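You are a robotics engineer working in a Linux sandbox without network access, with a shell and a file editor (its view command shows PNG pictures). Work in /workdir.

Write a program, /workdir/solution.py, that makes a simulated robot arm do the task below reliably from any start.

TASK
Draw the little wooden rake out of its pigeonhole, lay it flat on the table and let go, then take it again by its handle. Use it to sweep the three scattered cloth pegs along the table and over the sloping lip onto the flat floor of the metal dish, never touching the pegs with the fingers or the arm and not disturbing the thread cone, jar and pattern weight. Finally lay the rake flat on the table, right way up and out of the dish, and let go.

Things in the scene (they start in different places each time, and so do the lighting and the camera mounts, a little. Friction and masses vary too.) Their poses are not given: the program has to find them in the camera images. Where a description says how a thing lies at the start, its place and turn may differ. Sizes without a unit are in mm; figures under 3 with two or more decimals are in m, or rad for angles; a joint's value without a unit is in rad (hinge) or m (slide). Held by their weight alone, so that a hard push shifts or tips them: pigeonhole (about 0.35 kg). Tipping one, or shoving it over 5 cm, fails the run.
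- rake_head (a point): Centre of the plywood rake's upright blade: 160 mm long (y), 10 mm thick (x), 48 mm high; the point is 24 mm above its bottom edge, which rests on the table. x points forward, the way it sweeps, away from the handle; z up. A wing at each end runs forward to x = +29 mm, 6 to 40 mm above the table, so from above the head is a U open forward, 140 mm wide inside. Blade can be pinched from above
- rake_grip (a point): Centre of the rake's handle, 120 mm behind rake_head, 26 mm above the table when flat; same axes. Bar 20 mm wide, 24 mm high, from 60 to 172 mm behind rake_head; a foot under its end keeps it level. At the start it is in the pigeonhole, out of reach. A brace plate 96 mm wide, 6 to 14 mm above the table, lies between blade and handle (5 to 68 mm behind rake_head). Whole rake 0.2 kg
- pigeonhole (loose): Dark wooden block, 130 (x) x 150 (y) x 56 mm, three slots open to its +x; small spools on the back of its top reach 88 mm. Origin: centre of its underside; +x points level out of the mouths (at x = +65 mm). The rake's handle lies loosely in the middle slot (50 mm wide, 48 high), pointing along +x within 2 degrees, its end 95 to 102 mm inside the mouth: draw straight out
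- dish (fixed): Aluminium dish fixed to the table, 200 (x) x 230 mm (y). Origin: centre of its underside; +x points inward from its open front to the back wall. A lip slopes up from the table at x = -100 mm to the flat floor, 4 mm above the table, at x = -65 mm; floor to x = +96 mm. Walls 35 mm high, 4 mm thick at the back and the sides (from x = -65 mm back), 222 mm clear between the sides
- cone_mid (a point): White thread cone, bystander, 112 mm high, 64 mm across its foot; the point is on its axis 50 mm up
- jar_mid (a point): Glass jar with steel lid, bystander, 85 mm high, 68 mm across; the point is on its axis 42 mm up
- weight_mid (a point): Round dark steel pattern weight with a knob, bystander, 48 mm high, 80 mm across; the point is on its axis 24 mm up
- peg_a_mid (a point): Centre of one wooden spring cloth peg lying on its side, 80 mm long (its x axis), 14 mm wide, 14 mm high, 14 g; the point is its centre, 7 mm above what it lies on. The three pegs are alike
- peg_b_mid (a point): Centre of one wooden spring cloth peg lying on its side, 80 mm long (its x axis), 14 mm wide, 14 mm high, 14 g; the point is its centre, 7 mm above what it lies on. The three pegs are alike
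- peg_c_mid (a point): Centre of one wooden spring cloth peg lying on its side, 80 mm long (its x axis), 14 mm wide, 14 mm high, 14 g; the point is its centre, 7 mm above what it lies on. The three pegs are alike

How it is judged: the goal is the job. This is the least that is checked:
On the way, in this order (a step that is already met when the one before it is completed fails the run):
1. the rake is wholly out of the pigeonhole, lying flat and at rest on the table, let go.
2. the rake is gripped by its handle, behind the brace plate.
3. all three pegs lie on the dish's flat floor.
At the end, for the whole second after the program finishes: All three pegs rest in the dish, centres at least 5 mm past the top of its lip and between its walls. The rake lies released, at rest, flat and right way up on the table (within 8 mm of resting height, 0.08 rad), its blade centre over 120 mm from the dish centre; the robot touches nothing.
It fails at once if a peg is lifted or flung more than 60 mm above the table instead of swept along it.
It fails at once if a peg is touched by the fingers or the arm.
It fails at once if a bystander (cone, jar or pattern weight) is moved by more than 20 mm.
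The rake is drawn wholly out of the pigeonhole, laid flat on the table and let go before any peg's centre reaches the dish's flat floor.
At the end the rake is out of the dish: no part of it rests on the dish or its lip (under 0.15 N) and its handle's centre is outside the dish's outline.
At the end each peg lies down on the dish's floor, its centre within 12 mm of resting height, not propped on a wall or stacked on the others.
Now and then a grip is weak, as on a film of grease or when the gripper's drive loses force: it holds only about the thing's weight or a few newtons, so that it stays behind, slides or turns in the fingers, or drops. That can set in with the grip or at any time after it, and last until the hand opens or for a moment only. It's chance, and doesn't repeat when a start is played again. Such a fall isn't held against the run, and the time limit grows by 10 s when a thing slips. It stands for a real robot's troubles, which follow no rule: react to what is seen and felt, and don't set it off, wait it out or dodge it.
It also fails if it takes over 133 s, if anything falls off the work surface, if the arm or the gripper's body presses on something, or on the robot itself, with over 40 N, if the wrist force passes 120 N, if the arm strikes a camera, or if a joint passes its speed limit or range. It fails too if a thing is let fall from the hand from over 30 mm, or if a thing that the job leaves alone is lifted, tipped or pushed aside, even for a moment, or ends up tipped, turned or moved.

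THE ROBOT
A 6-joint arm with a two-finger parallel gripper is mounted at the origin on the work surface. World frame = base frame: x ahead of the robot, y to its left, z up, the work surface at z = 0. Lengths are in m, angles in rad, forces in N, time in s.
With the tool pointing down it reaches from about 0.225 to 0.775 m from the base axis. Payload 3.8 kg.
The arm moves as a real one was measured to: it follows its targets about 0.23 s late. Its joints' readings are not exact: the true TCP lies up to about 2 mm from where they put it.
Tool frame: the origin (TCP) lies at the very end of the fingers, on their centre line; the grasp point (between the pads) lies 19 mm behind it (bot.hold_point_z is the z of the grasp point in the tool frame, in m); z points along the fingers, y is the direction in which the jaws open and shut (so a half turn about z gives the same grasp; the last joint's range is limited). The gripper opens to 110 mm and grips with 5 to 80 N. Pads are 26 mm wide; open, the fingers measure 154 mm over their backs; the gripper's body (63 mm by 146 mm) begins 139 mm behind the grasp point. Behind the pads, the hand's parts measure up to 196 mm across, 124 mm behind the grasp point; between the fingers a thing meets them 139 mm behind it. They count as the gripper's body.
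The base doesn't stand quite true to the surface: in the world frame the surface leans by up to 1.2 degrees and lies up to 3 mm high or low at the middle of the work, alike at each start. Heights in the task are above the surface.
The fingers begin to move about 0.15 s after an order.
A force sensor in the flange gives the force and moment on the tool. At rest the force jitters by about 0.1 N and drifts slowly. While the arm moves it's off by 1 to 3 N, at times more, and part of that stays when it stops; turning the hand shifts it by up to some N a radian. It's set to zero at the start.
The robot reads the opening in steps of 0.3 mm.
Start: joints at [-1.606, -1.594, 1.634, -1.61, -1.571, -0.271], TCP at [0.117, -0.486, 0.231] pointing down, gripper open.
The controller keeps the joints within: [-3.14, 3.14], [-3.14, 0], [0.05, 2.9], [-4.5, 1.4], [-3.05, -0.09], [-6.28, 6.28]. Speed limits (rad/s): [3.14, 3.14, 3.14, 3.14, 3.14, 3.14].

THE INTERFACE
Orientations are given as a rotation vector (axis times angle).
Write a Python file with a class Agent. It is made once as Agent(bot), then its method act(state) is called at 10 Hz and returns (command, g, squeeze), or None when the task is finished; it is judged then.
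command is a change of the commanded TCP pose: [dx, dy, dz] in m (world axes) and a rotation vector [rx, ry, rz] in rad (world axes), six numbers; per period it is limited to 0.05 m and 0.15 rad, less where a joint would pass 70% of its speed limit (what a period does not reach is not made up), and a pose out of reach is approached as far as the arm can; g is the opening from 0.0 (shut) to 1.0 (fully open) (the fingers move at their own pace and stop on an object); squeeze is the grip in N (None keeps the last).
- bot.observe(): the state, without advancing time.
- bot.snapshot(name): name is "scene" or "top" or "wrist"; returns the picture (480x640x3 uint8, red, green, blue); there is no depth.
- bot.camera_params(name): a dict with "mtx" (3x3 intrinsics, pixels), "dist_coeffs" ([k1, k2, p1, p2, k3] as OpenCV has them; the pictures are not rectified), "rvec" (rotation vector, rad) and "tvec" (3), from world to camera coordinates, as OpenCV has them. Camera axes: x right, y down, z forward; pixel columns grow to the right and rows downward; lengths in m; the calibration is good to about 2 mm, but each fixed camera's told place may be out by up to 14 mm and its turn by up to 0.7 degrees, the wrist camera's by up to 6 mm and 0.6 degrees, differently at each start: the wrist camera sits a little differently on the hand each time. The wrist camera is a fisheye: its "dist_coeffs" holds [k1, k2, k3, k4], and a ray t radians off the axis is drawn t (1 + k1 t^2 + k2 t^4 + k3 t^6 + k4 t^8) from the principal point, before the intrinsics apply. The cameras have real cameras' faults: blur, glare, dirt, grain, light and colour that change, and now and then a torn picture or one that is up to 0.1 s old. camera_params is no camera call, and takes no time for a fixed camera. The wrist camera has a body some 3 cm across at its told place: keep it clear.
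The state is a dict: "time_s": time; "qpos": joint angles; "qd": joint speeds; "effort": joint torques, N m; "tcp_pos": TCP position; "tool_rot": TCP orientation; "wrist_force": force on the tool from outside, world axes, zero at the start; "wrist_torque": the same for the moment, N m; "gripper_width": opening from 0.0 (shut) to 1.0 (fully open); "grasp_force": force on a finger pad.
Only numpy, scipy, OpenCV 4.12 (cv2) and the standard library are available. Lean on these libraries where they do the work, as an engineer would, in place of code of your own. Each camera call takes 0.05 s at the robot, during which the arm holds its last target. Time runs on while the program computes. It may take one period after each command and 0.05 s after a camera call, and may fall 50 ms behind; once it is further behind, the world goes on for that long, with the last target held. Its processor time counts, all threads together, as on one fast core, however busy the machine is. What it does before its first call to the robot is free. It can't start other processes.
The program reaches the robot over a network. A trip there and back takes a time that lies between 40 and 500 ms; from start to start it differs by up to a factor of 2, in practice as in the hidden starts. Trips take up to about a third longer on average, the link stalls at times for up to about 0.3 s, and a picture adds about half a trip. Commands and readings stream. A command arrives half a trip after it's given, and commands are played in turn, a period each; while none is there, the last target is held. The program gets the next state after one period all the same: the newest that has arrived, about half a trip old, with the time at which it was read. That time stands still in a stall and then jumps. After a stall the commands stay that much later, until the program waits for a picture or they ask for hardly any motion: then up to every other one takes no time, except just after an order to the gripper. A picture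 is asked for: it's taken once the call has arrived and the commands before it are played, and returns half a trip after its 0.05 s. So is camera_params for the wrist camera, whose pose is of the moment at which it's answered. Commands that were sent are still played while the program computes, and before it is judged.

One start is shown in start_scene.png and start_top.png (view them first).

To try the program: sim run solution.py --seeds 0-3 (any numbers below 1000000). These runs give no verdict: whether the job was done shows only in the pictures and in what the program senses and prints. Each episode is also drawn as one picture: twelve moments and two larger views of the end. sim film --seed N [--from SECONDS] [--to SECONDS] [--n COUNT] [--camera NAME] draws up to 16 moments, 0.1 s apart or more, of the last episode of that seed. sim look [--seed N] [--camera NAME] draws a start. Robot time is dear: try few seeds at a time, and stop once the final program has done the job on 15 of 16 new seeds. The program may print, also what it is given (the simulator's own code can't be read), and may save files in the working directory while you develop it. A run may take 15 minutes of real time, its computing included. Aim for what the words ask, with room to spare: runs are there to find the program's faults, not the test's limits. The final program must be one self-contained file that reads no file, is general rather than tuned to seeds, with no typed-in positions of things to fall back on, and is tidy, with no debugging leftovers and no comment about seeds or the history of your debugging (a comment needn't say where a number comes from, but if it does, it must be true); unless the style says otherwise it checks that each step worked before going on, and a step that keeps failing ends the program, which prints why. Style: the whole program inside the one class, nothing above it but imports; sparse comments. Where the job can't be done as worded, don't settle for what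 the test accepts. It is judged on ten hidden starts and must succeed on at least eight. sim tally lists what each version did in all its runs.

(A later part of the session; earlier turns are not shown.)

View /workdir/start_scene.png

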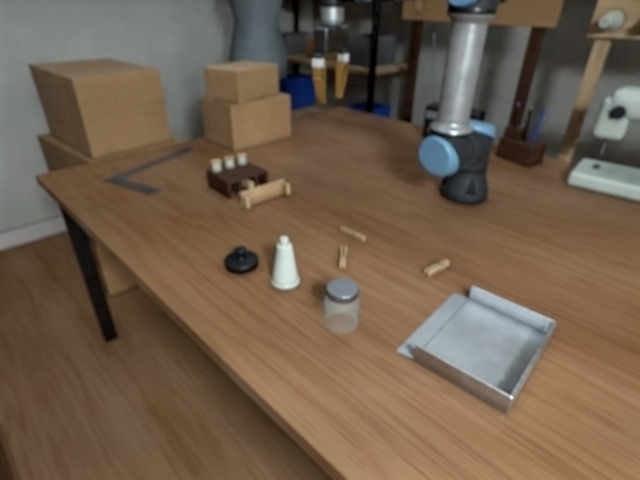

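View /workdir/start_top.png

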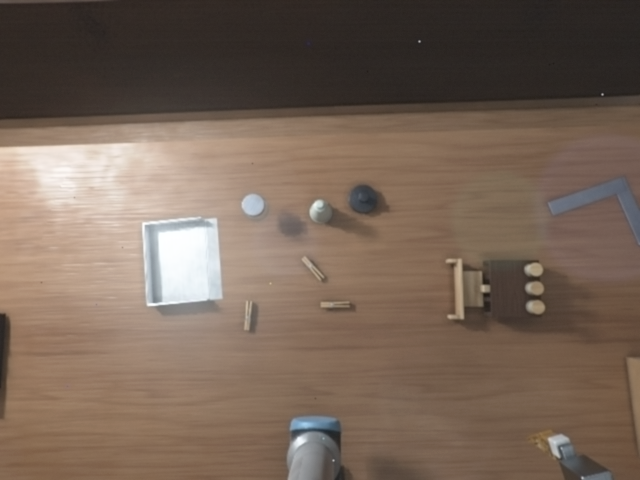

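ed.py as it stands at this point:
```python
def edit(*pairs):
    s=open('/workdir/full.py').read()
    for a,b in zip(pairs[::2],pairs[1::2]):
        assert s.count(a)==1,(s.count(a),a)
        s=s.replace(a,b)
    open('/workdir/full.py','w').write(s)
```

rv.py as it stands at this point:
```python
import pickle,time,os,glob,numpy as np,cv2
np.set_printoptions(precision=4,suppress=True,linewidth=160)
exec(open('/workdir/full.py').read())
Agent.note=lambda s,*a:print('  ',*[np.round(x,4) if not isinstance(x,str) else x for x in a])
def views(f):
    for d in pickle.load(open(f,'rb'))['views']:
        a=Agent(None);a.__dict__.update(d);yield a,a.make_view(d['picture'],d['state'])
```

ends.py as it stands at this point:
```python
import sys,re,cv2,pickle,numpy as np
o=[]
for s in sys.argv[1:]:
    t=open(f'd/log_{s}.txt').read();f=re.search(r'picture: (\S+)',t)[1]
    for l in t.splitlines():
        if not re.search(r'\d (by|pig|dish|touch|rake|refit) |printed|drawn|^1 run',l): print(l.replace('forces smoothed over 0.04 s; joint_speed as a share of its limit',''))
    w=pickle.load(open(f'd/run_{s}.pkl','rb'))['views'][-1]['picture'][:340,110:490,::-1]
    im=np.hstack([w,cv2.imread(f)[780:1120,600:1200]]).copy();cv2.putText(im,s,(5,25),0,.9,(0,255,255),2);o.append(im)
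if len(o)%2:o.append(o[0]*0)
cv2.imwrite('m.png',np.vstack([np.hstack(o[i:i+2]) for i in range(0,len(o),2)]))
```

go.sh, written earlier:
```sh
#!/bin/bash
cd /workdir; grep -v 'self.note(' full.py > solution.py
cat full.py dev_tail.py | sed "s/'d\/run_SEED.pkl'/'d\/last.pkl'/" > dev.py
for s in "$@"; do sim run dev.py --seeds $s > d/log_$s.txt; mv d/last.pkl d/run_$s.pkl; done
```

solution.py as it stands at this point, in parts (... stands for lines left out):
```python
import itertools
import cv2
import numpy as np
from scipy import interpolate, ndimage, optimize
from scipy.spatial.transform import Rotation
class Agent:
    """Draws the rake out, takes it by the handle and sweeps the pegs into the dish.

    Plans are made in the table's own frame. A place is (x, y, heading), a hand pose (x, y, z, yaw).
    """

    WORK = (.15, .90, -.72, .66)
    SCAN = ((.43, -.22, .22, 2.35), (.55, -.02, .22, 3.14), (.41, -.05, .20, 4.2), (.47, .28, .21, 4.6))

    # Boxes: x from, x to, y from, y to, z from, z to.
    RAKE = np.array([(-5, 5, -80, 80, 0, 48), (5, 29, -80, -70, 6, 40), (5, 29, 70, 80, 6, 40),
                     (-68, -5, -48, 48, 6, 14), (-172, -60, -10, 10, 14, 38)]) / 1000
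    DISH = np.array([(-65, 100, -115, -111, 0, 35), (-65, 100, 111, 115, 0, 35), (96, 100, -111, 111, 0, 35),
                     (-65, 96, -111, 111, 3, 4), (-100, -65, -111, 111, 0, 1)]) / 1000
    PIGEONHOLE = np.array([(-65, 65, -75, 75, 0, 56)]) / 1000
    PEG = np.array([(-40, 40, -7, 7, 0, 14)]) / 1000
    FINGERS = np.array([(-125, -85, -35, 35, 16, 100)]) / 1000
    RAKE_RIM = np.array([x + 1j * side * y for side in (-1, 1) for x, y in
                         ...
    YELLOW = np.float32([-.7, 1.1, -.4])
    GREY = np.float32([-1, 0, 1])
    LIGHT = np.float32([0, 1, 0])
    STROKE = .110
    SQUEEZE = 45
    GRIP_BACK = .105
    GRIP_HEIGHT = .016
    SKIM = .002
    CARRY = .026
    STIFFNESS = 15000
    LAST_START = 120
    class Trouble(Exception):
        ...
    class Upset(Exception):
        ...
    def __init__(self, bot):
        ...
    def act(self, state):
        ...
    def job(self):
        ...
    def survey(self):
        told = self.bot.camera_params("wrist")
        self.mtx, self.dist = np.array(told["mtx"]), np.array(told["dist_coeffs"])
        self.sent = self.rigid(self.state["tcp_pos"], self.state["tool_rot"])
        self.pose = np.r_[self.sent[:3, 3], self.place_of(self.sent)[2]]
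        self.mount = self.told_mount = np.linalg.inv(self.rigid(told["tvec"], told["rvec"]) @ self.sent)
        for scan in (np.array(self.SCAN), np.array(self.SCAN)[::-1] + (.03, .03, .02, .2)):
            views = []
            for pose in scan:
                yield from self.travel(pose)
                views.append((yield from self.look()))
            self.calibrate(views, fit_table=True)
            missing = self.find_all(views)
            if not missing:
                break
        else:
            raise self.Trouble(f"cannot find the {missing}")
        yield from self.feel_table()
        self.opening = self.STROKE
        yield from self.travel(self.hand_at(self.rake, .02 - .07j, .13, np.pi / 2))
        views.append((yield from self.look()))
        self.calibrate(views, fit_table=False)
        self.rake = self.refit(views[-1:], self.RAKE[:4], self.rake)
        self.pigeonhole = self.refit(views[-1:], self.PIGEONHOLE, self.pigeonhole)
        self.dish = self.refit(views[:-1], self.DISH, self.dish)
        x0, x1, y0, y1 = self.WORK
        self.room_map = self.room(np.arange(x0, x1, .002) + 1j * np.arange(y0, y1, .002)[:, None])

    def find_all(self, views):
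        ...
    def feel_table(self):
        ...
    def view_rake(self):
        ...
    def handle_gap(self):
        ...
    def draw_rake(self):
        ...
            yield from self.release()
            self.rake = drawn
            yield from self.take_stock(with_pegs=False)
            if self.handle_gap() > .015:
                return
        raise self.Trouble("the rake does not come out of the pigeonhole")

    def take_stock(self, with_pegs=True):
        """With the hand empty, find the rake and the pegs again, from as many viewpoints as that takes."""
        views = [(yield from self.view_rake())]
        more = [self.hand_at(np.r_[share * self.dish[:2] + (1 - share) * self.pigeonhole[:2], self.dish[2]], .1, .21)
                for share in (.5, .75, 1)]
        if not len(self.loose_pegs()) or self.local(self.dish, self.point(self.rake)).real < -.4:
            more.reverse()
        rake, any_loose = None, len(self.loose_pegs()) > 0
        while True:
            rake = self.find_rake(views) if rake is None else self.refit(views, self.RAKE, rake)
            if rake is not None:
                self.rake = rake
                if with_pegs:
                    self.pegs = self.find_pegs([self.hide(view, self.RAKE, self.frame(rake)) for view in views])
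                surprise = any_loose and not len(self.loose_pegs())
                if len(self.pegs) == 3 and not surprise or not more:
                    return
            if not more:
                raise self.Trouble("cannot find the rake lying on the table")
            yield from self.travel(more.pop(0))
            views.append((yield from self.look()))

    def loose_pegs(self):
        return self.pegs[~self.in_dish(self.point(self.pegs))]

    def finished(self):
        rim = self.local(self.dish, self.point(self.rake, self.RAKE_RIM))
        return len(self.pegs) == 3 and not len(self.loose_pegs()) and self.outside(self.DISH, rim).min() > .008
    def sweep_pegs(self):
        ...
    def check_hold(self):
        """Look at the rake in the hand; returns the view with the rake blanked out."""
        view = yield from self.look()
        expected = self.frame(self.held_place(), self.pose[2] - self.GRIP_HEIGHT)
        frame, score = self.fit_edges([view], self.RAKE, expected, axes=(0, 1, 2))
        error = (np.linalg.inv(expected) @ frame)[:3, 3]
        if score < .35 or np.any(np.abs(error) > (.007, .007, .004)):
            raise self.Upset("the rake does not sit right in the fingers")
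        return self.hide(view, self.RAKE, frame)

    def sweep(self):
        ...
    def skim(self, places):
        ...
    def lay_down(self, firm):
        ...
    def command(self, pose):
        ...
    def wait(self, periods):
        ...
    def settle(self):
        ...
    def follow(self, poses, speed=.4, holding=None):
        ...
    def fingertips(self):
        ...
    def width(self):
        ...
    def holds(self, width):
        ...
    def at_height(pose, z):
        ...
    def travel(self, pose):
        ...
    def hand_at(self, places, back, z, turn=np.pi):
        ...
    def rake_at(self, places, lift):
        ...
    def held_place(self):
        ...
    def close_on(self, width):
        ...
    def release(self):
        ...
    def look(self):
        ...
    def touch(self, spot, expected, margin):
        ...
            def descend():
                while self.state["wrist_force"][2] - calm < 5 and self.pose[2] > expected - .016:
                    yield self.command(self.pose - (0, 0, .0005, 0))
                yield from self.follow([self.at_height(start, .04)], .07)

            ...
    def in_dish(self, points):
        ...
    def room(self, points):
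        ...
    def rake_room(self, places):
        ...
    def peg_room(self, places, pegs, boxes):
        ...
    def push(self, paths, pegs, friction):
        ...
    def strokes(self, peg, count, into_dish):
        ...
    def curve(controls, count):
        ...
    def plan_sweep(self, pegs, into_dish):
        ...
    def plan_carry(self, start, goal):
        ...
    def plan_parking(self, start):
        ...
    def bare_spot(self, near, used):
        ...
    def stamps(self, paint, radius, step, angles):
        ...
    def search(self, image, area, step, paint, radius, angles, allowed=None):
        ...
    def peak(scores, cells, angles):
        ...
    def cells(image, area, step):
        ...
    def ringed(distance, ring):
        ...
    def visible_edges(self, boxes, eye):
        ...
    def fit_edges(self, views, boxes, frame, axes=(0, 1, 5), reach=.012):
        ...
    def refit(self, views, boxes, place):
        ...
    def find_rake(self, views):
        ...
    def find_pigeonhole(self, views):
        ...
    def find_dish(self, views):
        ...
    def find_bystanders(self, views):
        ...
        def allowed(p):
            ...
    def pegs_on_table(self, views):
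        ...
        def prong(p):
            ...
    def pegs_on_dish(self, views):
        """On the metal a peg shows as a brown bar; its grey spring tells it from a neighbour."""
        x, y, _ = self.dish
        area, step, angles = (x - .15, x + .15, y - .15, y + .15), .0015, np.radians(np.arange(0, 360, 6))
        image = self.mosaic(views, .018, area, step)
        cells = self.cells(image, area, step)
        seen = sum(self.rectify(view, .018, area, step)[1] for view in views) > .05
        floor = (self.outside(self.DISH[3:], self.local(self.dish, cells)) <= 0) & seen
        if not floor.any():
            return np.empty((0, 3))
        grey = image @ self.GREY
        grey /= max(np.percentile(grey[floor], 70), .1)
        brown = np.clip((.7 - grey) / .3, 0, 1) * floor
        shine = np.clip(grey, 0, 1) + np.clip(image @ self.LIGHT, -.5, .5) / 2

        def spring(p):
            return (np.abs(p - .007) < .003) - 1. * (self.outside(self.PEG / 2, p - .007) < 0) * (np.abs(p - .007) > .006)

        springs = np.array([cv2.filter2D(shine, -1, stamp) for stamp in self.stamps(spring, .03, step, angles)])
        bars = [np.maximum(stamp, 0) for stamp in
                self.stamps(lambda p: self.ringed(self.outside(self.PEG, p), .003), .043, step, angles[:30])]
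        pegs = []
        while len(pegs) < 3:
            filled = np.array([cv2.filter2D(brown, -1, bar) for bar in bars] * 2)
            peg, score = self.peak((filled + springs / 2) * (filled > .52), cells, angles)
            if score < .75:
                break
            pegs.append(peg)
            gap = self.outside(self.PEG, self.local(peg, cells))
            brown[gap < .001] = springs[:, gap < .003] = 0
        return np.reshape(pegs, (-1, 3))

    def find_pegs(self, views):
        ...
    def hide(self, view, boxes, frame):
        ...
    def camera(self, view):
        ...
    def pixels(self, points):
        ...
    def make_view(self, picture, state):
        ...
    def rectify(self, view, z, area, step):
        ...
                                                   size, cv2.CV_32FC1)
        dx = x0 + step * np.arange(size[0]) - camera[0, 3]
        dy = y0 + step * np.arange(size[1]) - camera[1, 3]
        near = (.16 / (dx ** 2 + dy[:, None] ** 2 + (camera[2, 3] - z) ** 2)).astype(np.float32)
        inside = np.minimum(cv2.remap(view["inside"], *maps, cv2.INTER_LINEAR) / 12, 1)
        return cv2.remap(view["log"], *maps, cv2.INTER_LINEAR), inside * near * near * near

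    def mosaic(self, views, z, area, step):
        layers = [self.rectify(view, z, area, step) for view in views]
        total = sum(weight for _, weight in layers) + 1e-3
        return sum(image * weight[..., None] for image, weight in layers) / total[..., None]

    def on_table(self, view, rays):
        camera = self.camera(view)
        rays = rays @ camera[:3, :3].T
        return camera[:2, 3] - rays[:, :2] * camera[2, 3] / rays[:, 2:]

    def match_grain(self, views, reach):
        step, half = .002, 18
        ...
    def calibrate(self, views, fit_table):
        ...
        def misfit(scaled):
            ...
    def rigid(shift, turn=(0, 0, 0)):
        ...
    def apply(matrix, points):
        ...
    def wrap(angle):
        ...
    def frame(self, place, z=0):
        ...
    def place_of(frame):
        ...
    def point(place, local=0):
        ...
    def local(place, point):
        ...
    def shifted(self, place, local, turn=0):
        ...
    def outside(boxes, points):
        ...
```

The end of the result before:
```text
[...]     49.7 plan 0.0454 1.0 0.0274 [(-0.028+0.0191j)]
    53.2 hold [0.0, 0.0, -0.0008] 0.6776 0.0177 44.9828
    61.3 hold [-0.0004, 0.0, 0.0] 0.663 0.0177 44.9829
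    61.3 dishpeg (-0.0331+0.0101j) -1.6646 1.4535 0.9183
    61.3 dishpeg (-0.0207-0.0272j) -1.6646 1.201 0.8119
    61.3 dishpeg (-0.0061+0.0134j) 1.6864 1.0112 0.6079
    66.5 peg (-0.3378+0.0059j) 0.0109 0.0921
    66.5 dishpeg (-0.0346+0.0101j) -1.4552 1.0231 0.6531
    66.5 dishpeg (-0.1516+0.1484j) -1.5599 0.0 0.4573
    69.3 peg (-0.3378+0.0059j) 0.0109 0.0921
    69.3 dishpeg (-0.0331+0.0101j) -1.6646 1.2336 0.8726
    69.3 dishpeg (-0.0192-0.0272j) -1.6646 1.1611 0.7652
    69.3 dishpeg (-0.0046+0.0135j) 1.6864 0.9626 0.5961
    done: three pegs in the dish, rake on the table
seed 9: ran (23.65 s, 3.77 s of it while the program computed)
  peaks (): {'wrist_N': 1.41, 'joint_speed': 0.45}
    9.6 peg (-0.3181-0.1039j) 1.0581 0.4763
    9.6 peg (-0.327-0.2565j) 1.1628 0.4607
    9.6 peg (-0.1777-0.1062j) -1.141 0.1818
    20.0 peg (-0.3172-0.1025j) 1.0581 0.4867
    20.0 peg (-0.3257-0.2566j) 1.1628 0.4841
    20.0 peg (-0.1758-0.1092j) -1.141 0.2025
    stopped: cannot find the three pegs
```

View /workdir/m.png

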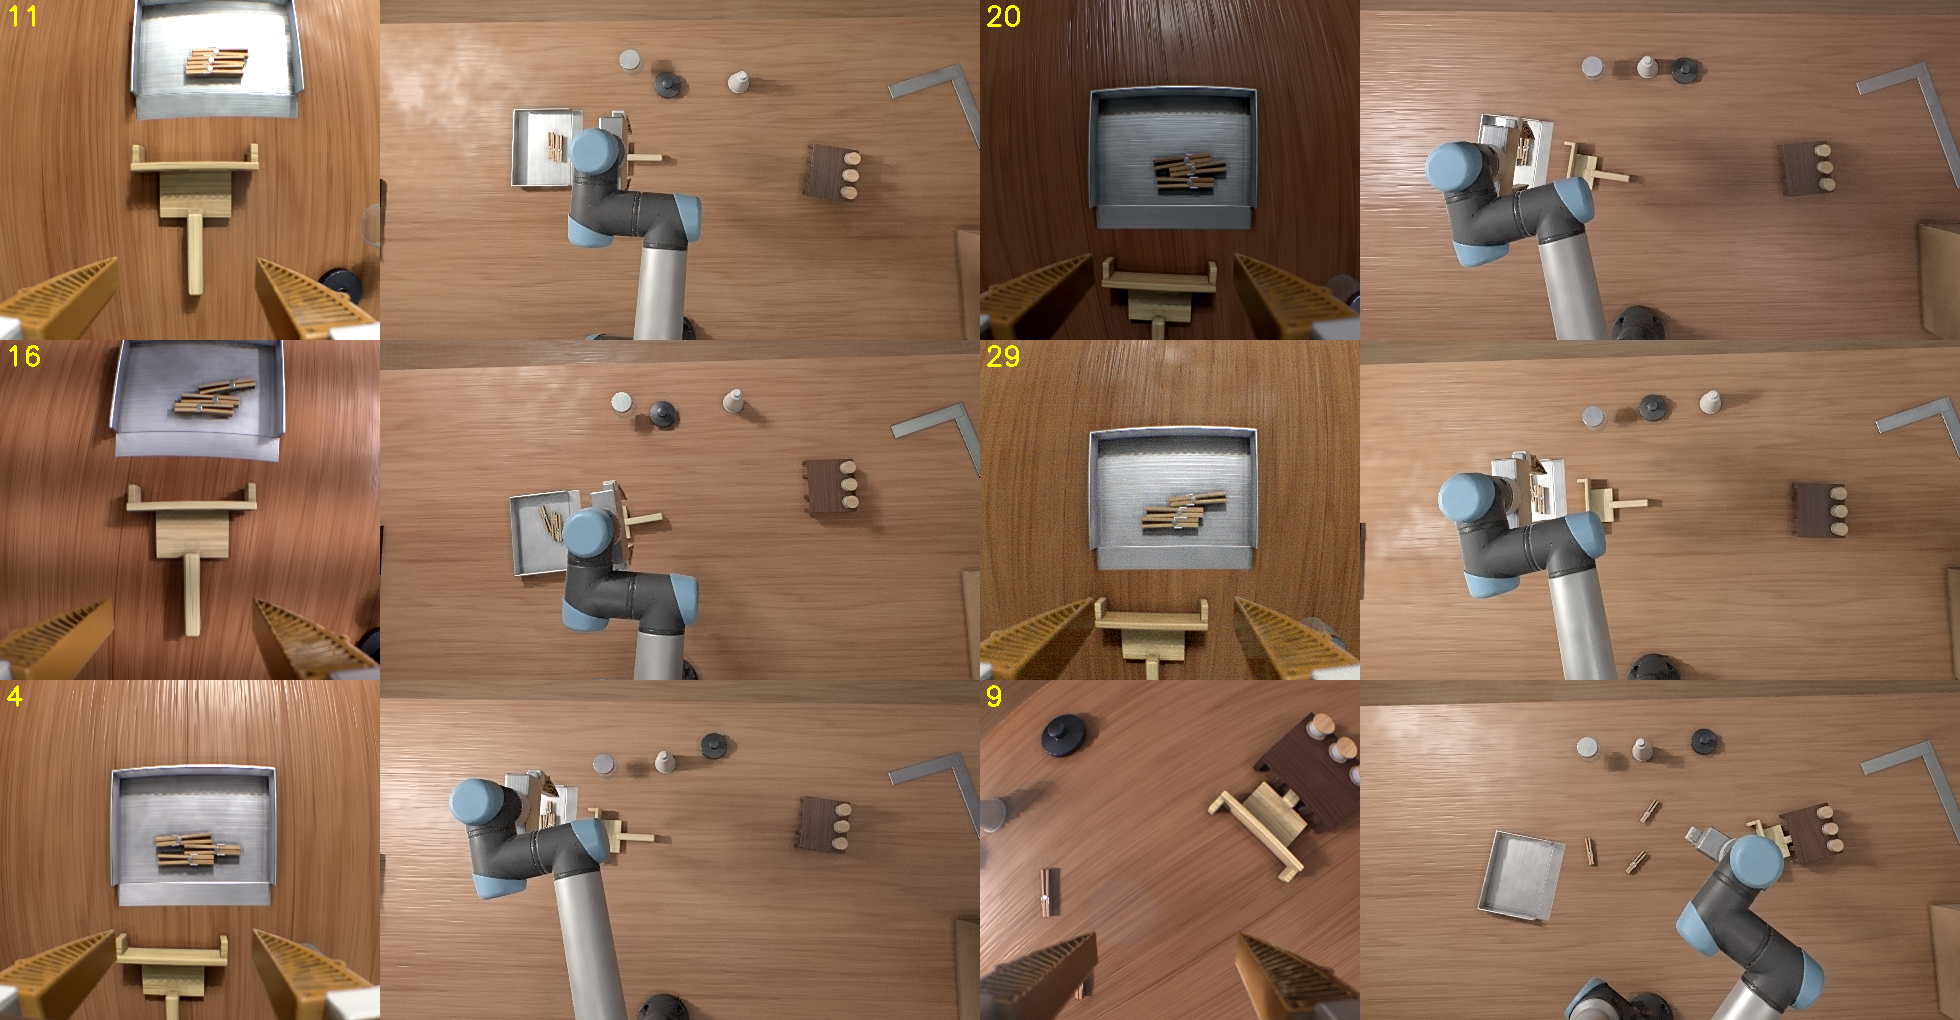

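```bash
cd /workdir; python3 - <<'E'
from ed import edit
edit('SCAN = ((.43, -.22, .22, 2.35), (.55, -.02, .22, 3.14), (.41, -.05, .20, 4.2), (.47, .28, .21, 4.6))',
'''SCAN = ((.43, -.22, .22, 2.4), (.55, -.04, .22, 3.1), (.39, -.07, .20, 3.9), (.50, .08, .20, 4.5),
            (.47, .29, .21, 4.5))''',
'(.03, .03, .02, .2)','(-.03, .05, .02, .3)',
'(0, 0, .0005, 0)','(0, 0, .0003, 0)','- calm < 5 and','- calm < 4 and',
'(.007, .007, .004)','(.007, .007, .0055)',
'np.clip((.7 - grey) / .3, 0, 1)','np.clip((.84 - grey) / .22, 0, 1)')
E
cat > t7.py <<'E'
from rv import *
import sys
N=[];Agent.note=lambda s,*a:N.append(a)
for f in sorted(glob.glob('d/run_*.pkl'))+glob.glob('keep/*'):
  for k,(a,v) in enumerate(views(f)):
    if k<6 or a.dish is None or abs(complex(*a.pose[:2])-a.point(a.dish))>.3: continue
    N.clear();p=a.pegs_on_dish([a.hide(v,a.RAKE,a.frame(a.rake) if a.pose[2]>.1 else a.frame(a.held_place(),.026))])
    print(f,k,round(a.pose[2],2),len(p),[(round(float(n[3]),2),round(float(n[4]),2)) for n in N])
E
python3 t7.py
python3 - <<'E'
from rv import *
L=list(views('d/run_9.pkl'));a=L[4][0];V=[v for _,v in L[:4]];a.calibrate(V,True);A=(.35,.7,-.1,.3)
o=[a.mosaic(x,.014,A,.001) for x in ([V[1]],[V[2]],[V[3]],V)]
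for v in V: print();a.pegs_on_table([v])
cv2.imwrite('m.png',np.clip(np.exp(np.hstack(o))*[150,110,80],0,255).astype('u1')[...,::-1])
E
```

View /workdir/m.png

```text
d/run_11.pkl 7 0.04 2 [(1.46, 0.96), (1.39, 0.9), (0.63, 0.56)]
d/run_11.pkl 9 0.04 3 [(1.47, 0.97), (1.41, 0.94), (1.31, 0.81)]
d/run_11.pkl 10 0.19 3 [(1.36, 0.94), (1.31, 0.9), (1.0, 0.62)]
d/run_16.pkl 7 0.04 1 [(1.44, 0.96), (0.0, 0.4)]
d/run_16.pkl 9 0.04 2 [(1.48, 0.97), (1.47, 0.96), (0.57, 0.53)]
d/run_16.pkl 11 0.04 3 [(1.48, 1.0), (1.47, 0.96), (1.35, 0.9)]
d/run_16.pkl 12 0.19 3 [(1.36, 1.0), (1.32, 0.95), (1.24, 0.95)]
d/run_20.pkl 7 0.04 2 [(1.45, 0.92), (1.39, 0.84), (0.0, 0.39)]
d/run_20.pkl 9 0.04 3 [(1.42, 0.93), (1.4, 0.91), (1.33, 0.83)]
d/run_20.pkl 10 0.19 3 [(1.38, 0.89), (1.19, 0.82), (0.95, 0.66)]
d/run_20.pkl 11 0.21 3 [(1.41, 0.93), (1.34, 0.91), (1.3, 0.9)]
d/run_29.pkl 7 0.04 2 [(1.35, 0.91), (1.24, 0.83), (0.0, 0.46)]
d/run_29.pkl 9 0.04 3 [(1.39, 0.92), (1.32, 0.89), (1.25, 0.84)]
d/run_29.pkl 10 0.19 3 [(1.25, 0.88), (1.11, 0.8), (0.98, 0.64)]
d/run_29.pkl 11 0.21 3 [(1.31, 0.94), (1.26, 0.92), (1.24, 0.92)]
d/run_4.pkl 7 0.04 2 [(1.36, 0.93), (1.11, 0.73), (0.53, 0.53)]
d/run_4.pkl 9 0.04 3 [(1.49, 0.97), (1.33, 0.93), (1.11, 0.74)]
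d/run_4.pkl 10 0.19 2 [(1.27, 0.91), (1.02, 0.76), (0.69, 0.54)]
d/run_4.pkl 11 0.21 3 [(1.34, 0.99), (1.33, 0.99), (1.3, 0.93)]
keep/a20.pkl 7 0.04 2 [(1.45, 0.92), (1.41, 0.91), (0.0, 0.35)]
keep/a20.pkl 8 0.19 2 [(1.32, 0.89), (0.81, 0.58), (0.0, 0.5)]
keep/a11.pkl 7 0.04 2 [(1.45, 0.96), (1.39, 0.9), (-0.0, 0.5)]
keep/a11.pkl 8 0.19 2 [(1.37, 0.97), (1.27, 0.84), (0.71, 0.69)]

   peg (-0.3266-0.258j) 1.1628 0.3468
   peg (-0.6543-0.2775j) -1.2457 0.1153

   peg (-0.317-0.1021j) 1.0581 0.493
   peg (-0.3266-0.258j) 1.1628 0.4847
   peg (-0.1582-0.1588j) -1.2457 0.1269

   peg (-0.3192-0.1057j) 1.0581 0.4759
   peg (-0.3266-0.258j) 1.1628 0.4697
   peg (-0.177-0.1092j) -1.141 0.3036

   peg (-0.1744-0.107j) -1.141 0.3326
   peg (-0.1755-0.1365j) -1.2457 0.114
```

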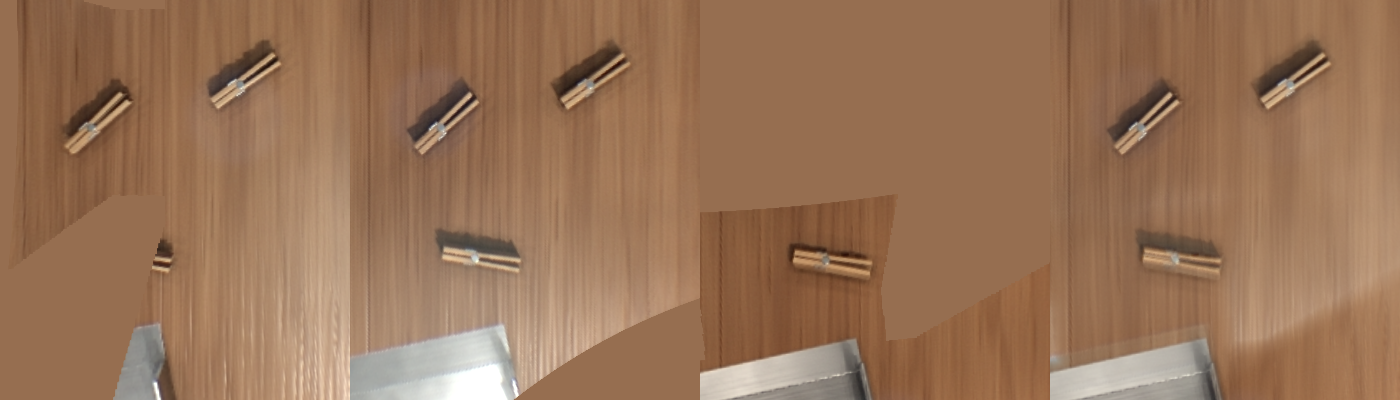

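```bash
cd /workdir; python3 - <<'E'
from ed import edit
s=open('full.py').read()
i=s.index("    def take_stock");j=s.index("    def loose_pegs")
k=s.index("    def mosaic");l=s.index("    def on_table")
edit(s[i:j],'''    def take_stock(self, with_pegs=True):
        """With the hand empty, find the rake and the pegs again, from as many viewpoints as that takes."""
        views = [(yield from self.view_rake())]
        more = [self.hand_at(np.r_[share * self.dish[:2] + (1 - share) * self.pigeonhole[:2], self.dish[2]], .1, .2)
                for share in (1, .75, .5)]
        if self.local(self.dish, self.point(self.rake)).real < -.35:
            more.reverse()
        needed = 1 if not with_pegs else 4 if len(self.loose_pegs()) else 2
        while True:
            rake = self.find_rake(views) if len(views) >= needed else None
            if rake is not None:
                self.rake = rake
                if with_pegs:
                    self.pegs = self.find_pegs([self.hide(view, self.RAKE, self.frame(rake)) for view in views])
                if len(self.pegs) == 3 or not more:
                    return
            if not more:
                raise self.Trouble("cannot find the rake lying on the table")
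            yield from self.travel(more.pop(0))
            views.append((yield from self.look()))

''',s[k:l],'''    def mosaic(self, views, z, area, step):
        """The views blended on the plane z; the nearest one prevails."""
        images, weights = map(np.array, zip(*[self.rectify(view, z, area, step) for view in views]))
        weights = np.square(np.square(weights / (weights.max(axis=0) + 1e-3)))[..., None]
        return (images * weights).sum(axis=0) / (weights.sum(axis=0) + 1e-3)

''','if score < .75:','if score < .85:')
E
./go.sh 9 30 33 22 1 15; python3 ends.py 9 30 33 22 1 15 | grep -v table.\\[
```

View /workdir/m.png

```text
seed 9: ran (107.54 s, 7.68 s of it while the program computed)
  peaks (): {'wrist_N': 25.76, 'joint_speed': 0.49}
    11.1 peg (-0.3258-0.2555j) 1.156 0.4738
    11.1 peg (-0.1749-0.1092j) -1.1478 0.4269
    11.1 peg (-0.3174-0.1032j) 1.0513 0.4055
    drawing the rake: the grip gave way
    sweeping: the grip gave way
    63.5 peg (-0.3163-0.102j) 1.0553 0.5165
    63.5 peg (-0.3261-0.2594j) 1.16 0.4804
    63.5 peg (-0.1746-0.1107j) -1.1438 0.382
    63.5 dishpeg (-0.1788+0.1141j) -1.3533 0.0 0.3344
    sweeping: the grip gave way
    80.2 peg (-0.3163-0.102j) 1.0553 0.5191
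    80.2 peg (-0.3261-0.2594j) 1.16 0.4832
    80.2 peg (-0.1746-0.1107j) -1.1438 0.3863
    80.2 dishpeg (-0.1788+0.1141j) -1.3533 0.0 0.3338
    85.9 plan 1.1201 3.0 0.0145 [(-0.028+0.0259j), (-0.028+0.0017j), (-0.028-0.0241j)]
    88.4 hold [-0.0007, 0.0, -0.0011] 0.6428 0.0171 45.0001
    97.5 hold [-0.0008, 0.0, -0.0011] 0.6099 0.0171 44.9998
    97.5 dishpeg (-0.02+0.0417j) 1.16 1.469 0.9531
    97.5 dishpeg (-0.0363-0.0372j) 1.6836 1.356 0.936
    97.5 dishpeg (-0.021-0.0369j) 1.5789 1.2122 0.8185
    104.7 peg (-0.0168-0.1157j) 0.0081 0.1337
    104.7 dishpeg (-0.0185+0.042j) 1.16 1.4065 0.9541
    104.7 dishpeg (-0.0363-0.0372j) 1.4742 1.3164 0.9387
    104.7 dishpeg (-0.0207-0.0384j) 1.4742 1.2976 0.9172
    done: three pegs in the dish, rake on the table
seed 30: ran (126.81 s, 8.18 s of it while the program computed)
  peaks (): {'wrist_N': 25.04, 'joint_speed': 0.5}
    11.5 peg (-0.2329+0.1179j) 0.7669 0.5133
    11.5 peg (-0.3516-0.009j) 1.3952 0.4114
    11.5 peg (-0.3905+0.1005j) -1.537 0.3869
    drawing the rake: the grip gave way
    54.4 plan 2.097 3.0 0.0217 [(-0.0124+0.0639j), (-0.3197-0.0163j), (-0.028+0.0298j)]
    56.5 hold [-0.0, -0.0004, -0.0038] 0.667 0.0171 44.9999
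    64.8 hold [-0.0004, -0.0004, -0.0038] 0.6137 0.0171 44.9998
    64.8 dishpeg (-0.023+0.0138j) 1.4959 1.4456 0.9906
    64.8 dishpeg (-0.0026+0.0453j) 1.4959 1.401 0.9653
    64.8 dishpeg (-0.0349+0.0162j) -1.541 0.705 0.6241
    76.7 peg (-0.3192-0.0225j) 0.344 0.4636
    76.7 peg (-0.0133-0.1161j) -0.0749 0.2066
    76.7 dishpeg (-0.0215+0.0137j) 1.4959 1.3948 0.9666
    76.7 dishpeg (-0.0026+0.0453j) 1.3912 1.3601 0.9616
    76.7 dishpeg (-0.1384+0.1608j) -1.6457 0.0 0.3184
    81.5 plan 0.0217 1.0 0.0276 [(-0.028+0.0093j)]
    84.0 hold [-0.0082, 0.0, -0.0094] 0.5634 0.0171 45.0001
    sweeping: the rake does not sit right in the fingers
    94.3 peg (-0.3208-0.0239j) 0.344 0.4819
    94.3 peg (-0.0163-0.1159j) -0.0749 0.2094
    94.3 dishpeg (-0.0215+0.0137j) 1.4959 1.3859 0.9687
    94.3 dishpeg (-0.0026+0.0453j) 1.3912 1.3604 0.9646
    94.3 dishpeg (-0.1384+0.1608j) -1.6457 0.0 0.3652
    99.5 plan 0.0366 1.0 0.027 [(-0.028+0.0089j)]
    101.2 hold [-0.0004, 0.0, -0.0034] 0.6583 0.0171 45.0002
    108.1 hold [-0.0004, -0.0004, -0.0038] 0.6469 0.0171 45.0001
    108.1 dishpeg (-0.0215+0.0137j) 1.4959 1.4574 0.9983
    108.1 dishpeg (-0.0026+0.0453j) 1.4959 1.3886 0.9644
    108.1 dishpeg (-0.0361-0.0003j) 1.4959 1.3862 0.9435
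    115.6 peg (-0.0103-0.1164j) -0.0749 0.2427
    115.6 peg (-0.0301+0.1408j) 0.0298 0.1508
    115.6 dishpeg (-0.0331-0.0005j) 1.6006 1.4044 0.9989
    115.6 dishpeg (-0.0026+0.0453j) 1.3912 1.3576 0.9666
    115.6 dishpeg (-0.02+0.0135j) 1.6006 1.3032 0.9
    stopped: the rake cannot get behind the remaining pegs
seed 33: ran (84.05 s, 6.02 s of it while the program computed)
  peaks (): {'wrist_N': 22.99, 'joint_speed': 0.5}
    11.2 peg (-0.3394-0.2341j) 0.9624 0.5017
    11.2 peg (-0.352-0.0414j) 0.2293 0.4887
    11.2 peg (-0.1817-0.0648j) -0.2943 0.399
    44.9 plan 1.365 3.0 0.0194 [(-0.028-0.0269j), (-0.3518-0.0405j), (-0.028-0.0115j)]
    46.8 hold [-0.0004, 0.0, 0.0004] 0.7286 0.0177 45.0
    55.2 hold [-0.0011, 0.0, 0.0008] 0.691 0.0177 45.0
    55.2 dishpeg (-0.0234-0.0254j) 1.5887 1.4384 0.9432
    55.2 dishpeg (-0.0099-0.0038j) -1.5529 1.3578 0.8948
    55.2 dishpeg (-0.1799+0.1123j) -1.3435 -0.0 0.5011
    55.2 plan 0.0389 1.0 0.0255 [(-0.028-0.0041j)]
    58.5 hold [-0.0007, 0.0, 0.0011] 0.741 0.0177 45.0
    65.7 hold [-0.0011, 0.0, 0.0008] 0.7175 0.0177 45.0001
    65.7 dishpeg (-0.0347-0.0096j) 1.5887 1.4348 0.9857
    65.7 dishpeg (-0.0204-0.0247j) 1.5887 1.4043 0.9302
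    65.7 dishpeg (-0.007-0.0032j) -1.5529 1.3635 0.8668
    73.0 peg (-0.0061-0.1252j) 0.0179 0.2241
    73.0 peg (-0.0692+0.1142j) 0.0179 0.1779
    73.0 dishpeg (-0.0347-0.0096j) 1.5887 1.3587 0.984
    73.0 dishpeg (-0.007-0.0032j) -1.5529 1.3505 0.9593
    73.0 dishpeg (-0.0201-0.0262j) 1.5887 1.2972 0.9178
    stopped: the rake cannot get behind the remaining pegs
seed 22: ran (72.75 s, 5.85 s of it while the program computed)
  peaks (): {'wrist_N': 15.42, 'joint_speed': 0.49}
    10.2 peg (-0.3015-0.0729j) 1.1808 0.5561
    10.2 peg (-0.3754-0.1943j) 1.5997 0.5062
    10.2 peg (-0.4894-0.0429j) 0.0289 0.4466
    41.6 plan 1.3321 3.0 0.029 [(-0.028-0.0246j), (-0.3783-0.1887j), (-0.028+0.0083j)]
    43.5 hold [-0.0, 0.0004, 0.0008] 0.7122 0.0177 44.9992
    52.4 hold [-0.0004, 0.0004, 0.0008] 0.644 0.0177 44.9994
    52.4 dishpeg (0.0097+0.0315j) 0.0149 1.4912 0.9663
    52.4 dishpeg (-0.0224-0.0297j) 1.5857 1.4553 0.9663
    52.4 dishpeg (-0.1796+0.1129j) -1.3465 0.0 0.4428
    52.4 plan 0.1546 1.0 0.0205 [(-0.028+0.0112j)]
    55.6 hold [0.0004, 0.0004, 0.0004] 0.7456 0.0177 44.9991
    63.5 hold [-0.0004, 0.0007, 0.0008] 0.6542 0.0177 44.9993
    63.5 dishpeg (0.0097+0.0315j) 0.0149 1.4903 0.9785
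    63.5 dishpeg (-0.0327-0.0321j) 1.5857 1.4628 0.9785
    63.5 dishpeg (-0.0181-0.0287j) 1.5857 1.424 0.9556
    70.0 peg (-0.0666+0.1147j) 0.0149 0.213
    70.0 dishpeg (0.0097+0.0315j) 0.0149 1.4115 0.985
    70.0 dishpeg (-0.0327-0.0321j) 1.5857 1.3573 0.985
    70.0 dishpeg (-0.0181-0.0287j) 1.5857 1.3383 0.9675
    done: three pegs in the dish, rake on the table
seed 1: ran (96.43 s, 7.33 s of it while the program computed)
  peaks (): {'wrist_N': 18.27, 'joint_speed': 0.49}
    10.6 peg (-0.3958+0.0666j) 1.2337 0.5143
    10.6 peg (-0.2092-0.0427j) -0.5465 0.5083
    10.6 peg (-0.3325-0.0519j) -0.2323 0.5021
    43.3 plan 1.1114 3.0 0.023 [(-0.3959+0.0679j), (-0.028-0.014j), (-0.028+0.0289j)]
    45.5 hold [-0.0004, 0.0, -0.0008] 0.7107 0.0177 44.9974
    52.6 hold [-0.0004, -0.0004, -0.0008] 0.7014 0.0177 44.9976
    52.6 dishpeg (-0.0228-0.0129j) -1.491 1.4504 0.9822
    52.6 dishpeg (-0.0079-0.0178j) -1.5957 1.3622 0.9437
    52.6 dishpeg (-0.0364-0.0141j) -1.491 0.5597 0.5236
    52.6 plan 0.0345 1.0 0.0268 [(-0.028-0.0034j)]
    55.8 hold [-0.0004, -0.0004, -0.0011] 0.7208 0.0177 44.9975
    63.3 hold [-0.0004, -0.0004, -0.0019] 0.7099 0.0177 44.9975
    63.3 dishpeg (-0.0183-0.013j) -1.7004 1.4505 0.9831
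    63.3 dishpeg (-0.0331-0.0037j) 1.5459 1.4228 0.9772
    63.3 dishpeg (-0.0049-0.0179j) -1.7004 1.3741 0.9314
    70.3 peg (-0.0651-0.1144j) -0.0249 0.2517
    70.3 peg (-0.0207+0.1636j) -0.0249 0.201
    70.3 dishpeg (-0.0049-0.0179j) -1.5957 1.4019 0.9796
    70.3 dishpeg (-0.0198-0.013j) -1.5957 1.3698 0.9692
    70.3 dishpeg (-0.0331-0.0037j) 1.5459 1.2874 0.9475
    74.8 plan 7.1494 1.0 0.01 [(-0.0528-0.11j)]
    76.8 hold [-0.0011, 0.0004, -0.0015] 0.7073 0.0177 44.9988
    83.0 hold [-0.0011, 0.0, -0.0019] 0.6911 0.0177 44.9988
    83.0 dishpeg (-0.0198-0.013j) -1.491 1.4374 0.9833
    83.0 dishpeg (-0.0049-0.0179j) -1.491 1.3519 0.9696
    83.0 dishpeg (-0.0346-0.0036j) 1.5459 1.3228 0.9696
    93.6 peg (-0.0396-0.115j) -0.0249 0.2081
    93.6 dishpeg (-0.0049-0.0179j) -1.5957 1.4083 0.98
    93.6 dishpeg (-0.0198-0.013j) -1.5957 1.3658 0.9693
    93.6 dishpeg (-0.0331-0.0037j) 1.5459 1.2978 0.9518
    done: three pegs in the dish, rake on the table
seed 15: ran (91.53 s, 7.04 s of it while the program computed)
  peaks (): {'wrist_N': 18.46, 'joint_speed': 0.51}
    10.9 peg (-0.3043+0.1546j) -1.7423 0.4601
    10.9 peg (-0.3929-0.0493j) -1.6376 0.4316
    10.9 peg (-0.2369+0.1216j) 1.0851 0.3833
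    45.1 plan 1.1567 3.0 0.0187 [(-0.028-0.0124j), (-0.392-0.0519j), (-0.028+0.0336j)]
    47.8 hold [-0.0, 0.0, -0.0019] 0.6424 0.0177 44.9997
    55.8 hold [0.0, -0.0004, -0.0023] 0.5475 0.0177 44.9996
    55.8 dishpeg (-0.0227-0.0084j) 1.512 1.5267 0.9668
    55.8 dishpeg (-0.0084+0.0227j) 1.6167 1.4403 0.9348
    55.8 dishpeg (-0.0169-0.0565j) 2.245 0.8529 0.6624
    66.8 peg (-0.3943-0.053j) -1.6296 0.4144
    66.8 peg (-0.2164+0.0575j) -0.0588 0.1749
    66.8 dishpeg (-0.0084+0.0227j) 1.512 1.4544 0.9571
    66.8 dishpeg (-0.0227-0.0084j) 1.512 1.341 0.9007
    66.8 dishpeg (-0.1236+0.1724j) -1.7343 0.0 0.421
    71.6 plan 0.0675 1.0 0.0237 [(-0.028+0.0232j)]
    74.0 hold [0.0004, 0.0004, -0.0011] 0.6635 0.0177 44.9976
    81.6 hold [0.0, 0.0, -0.0008] 0.5946 0.0177 44.9973
    81.6 dishpeg (-0.0333-0.0082j) 1.512 1.529 0.981
    81.6 dishpeg (-0.0055+0.0222j) 1.6167 1.4799 0.9708
    81.6 dishpeg (-0.0195-0.0074j) 1.512 1.4379 0.9051
    88.7 peg (-0.2189+0.0518j) 0.0459 0.1338
    88.7 dishpeg (-0.0055+0.0222j) 1.512 1.4691 0.9696
    88.7 dishpeg (-0.0333-0.0082j) 1.512 1.4106 0.9696
    88.7 dishpeg (-0.0195-0.0074j) 1.512 1.3337 0.8312
    done: three pegs in the dish, rake on the table
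```

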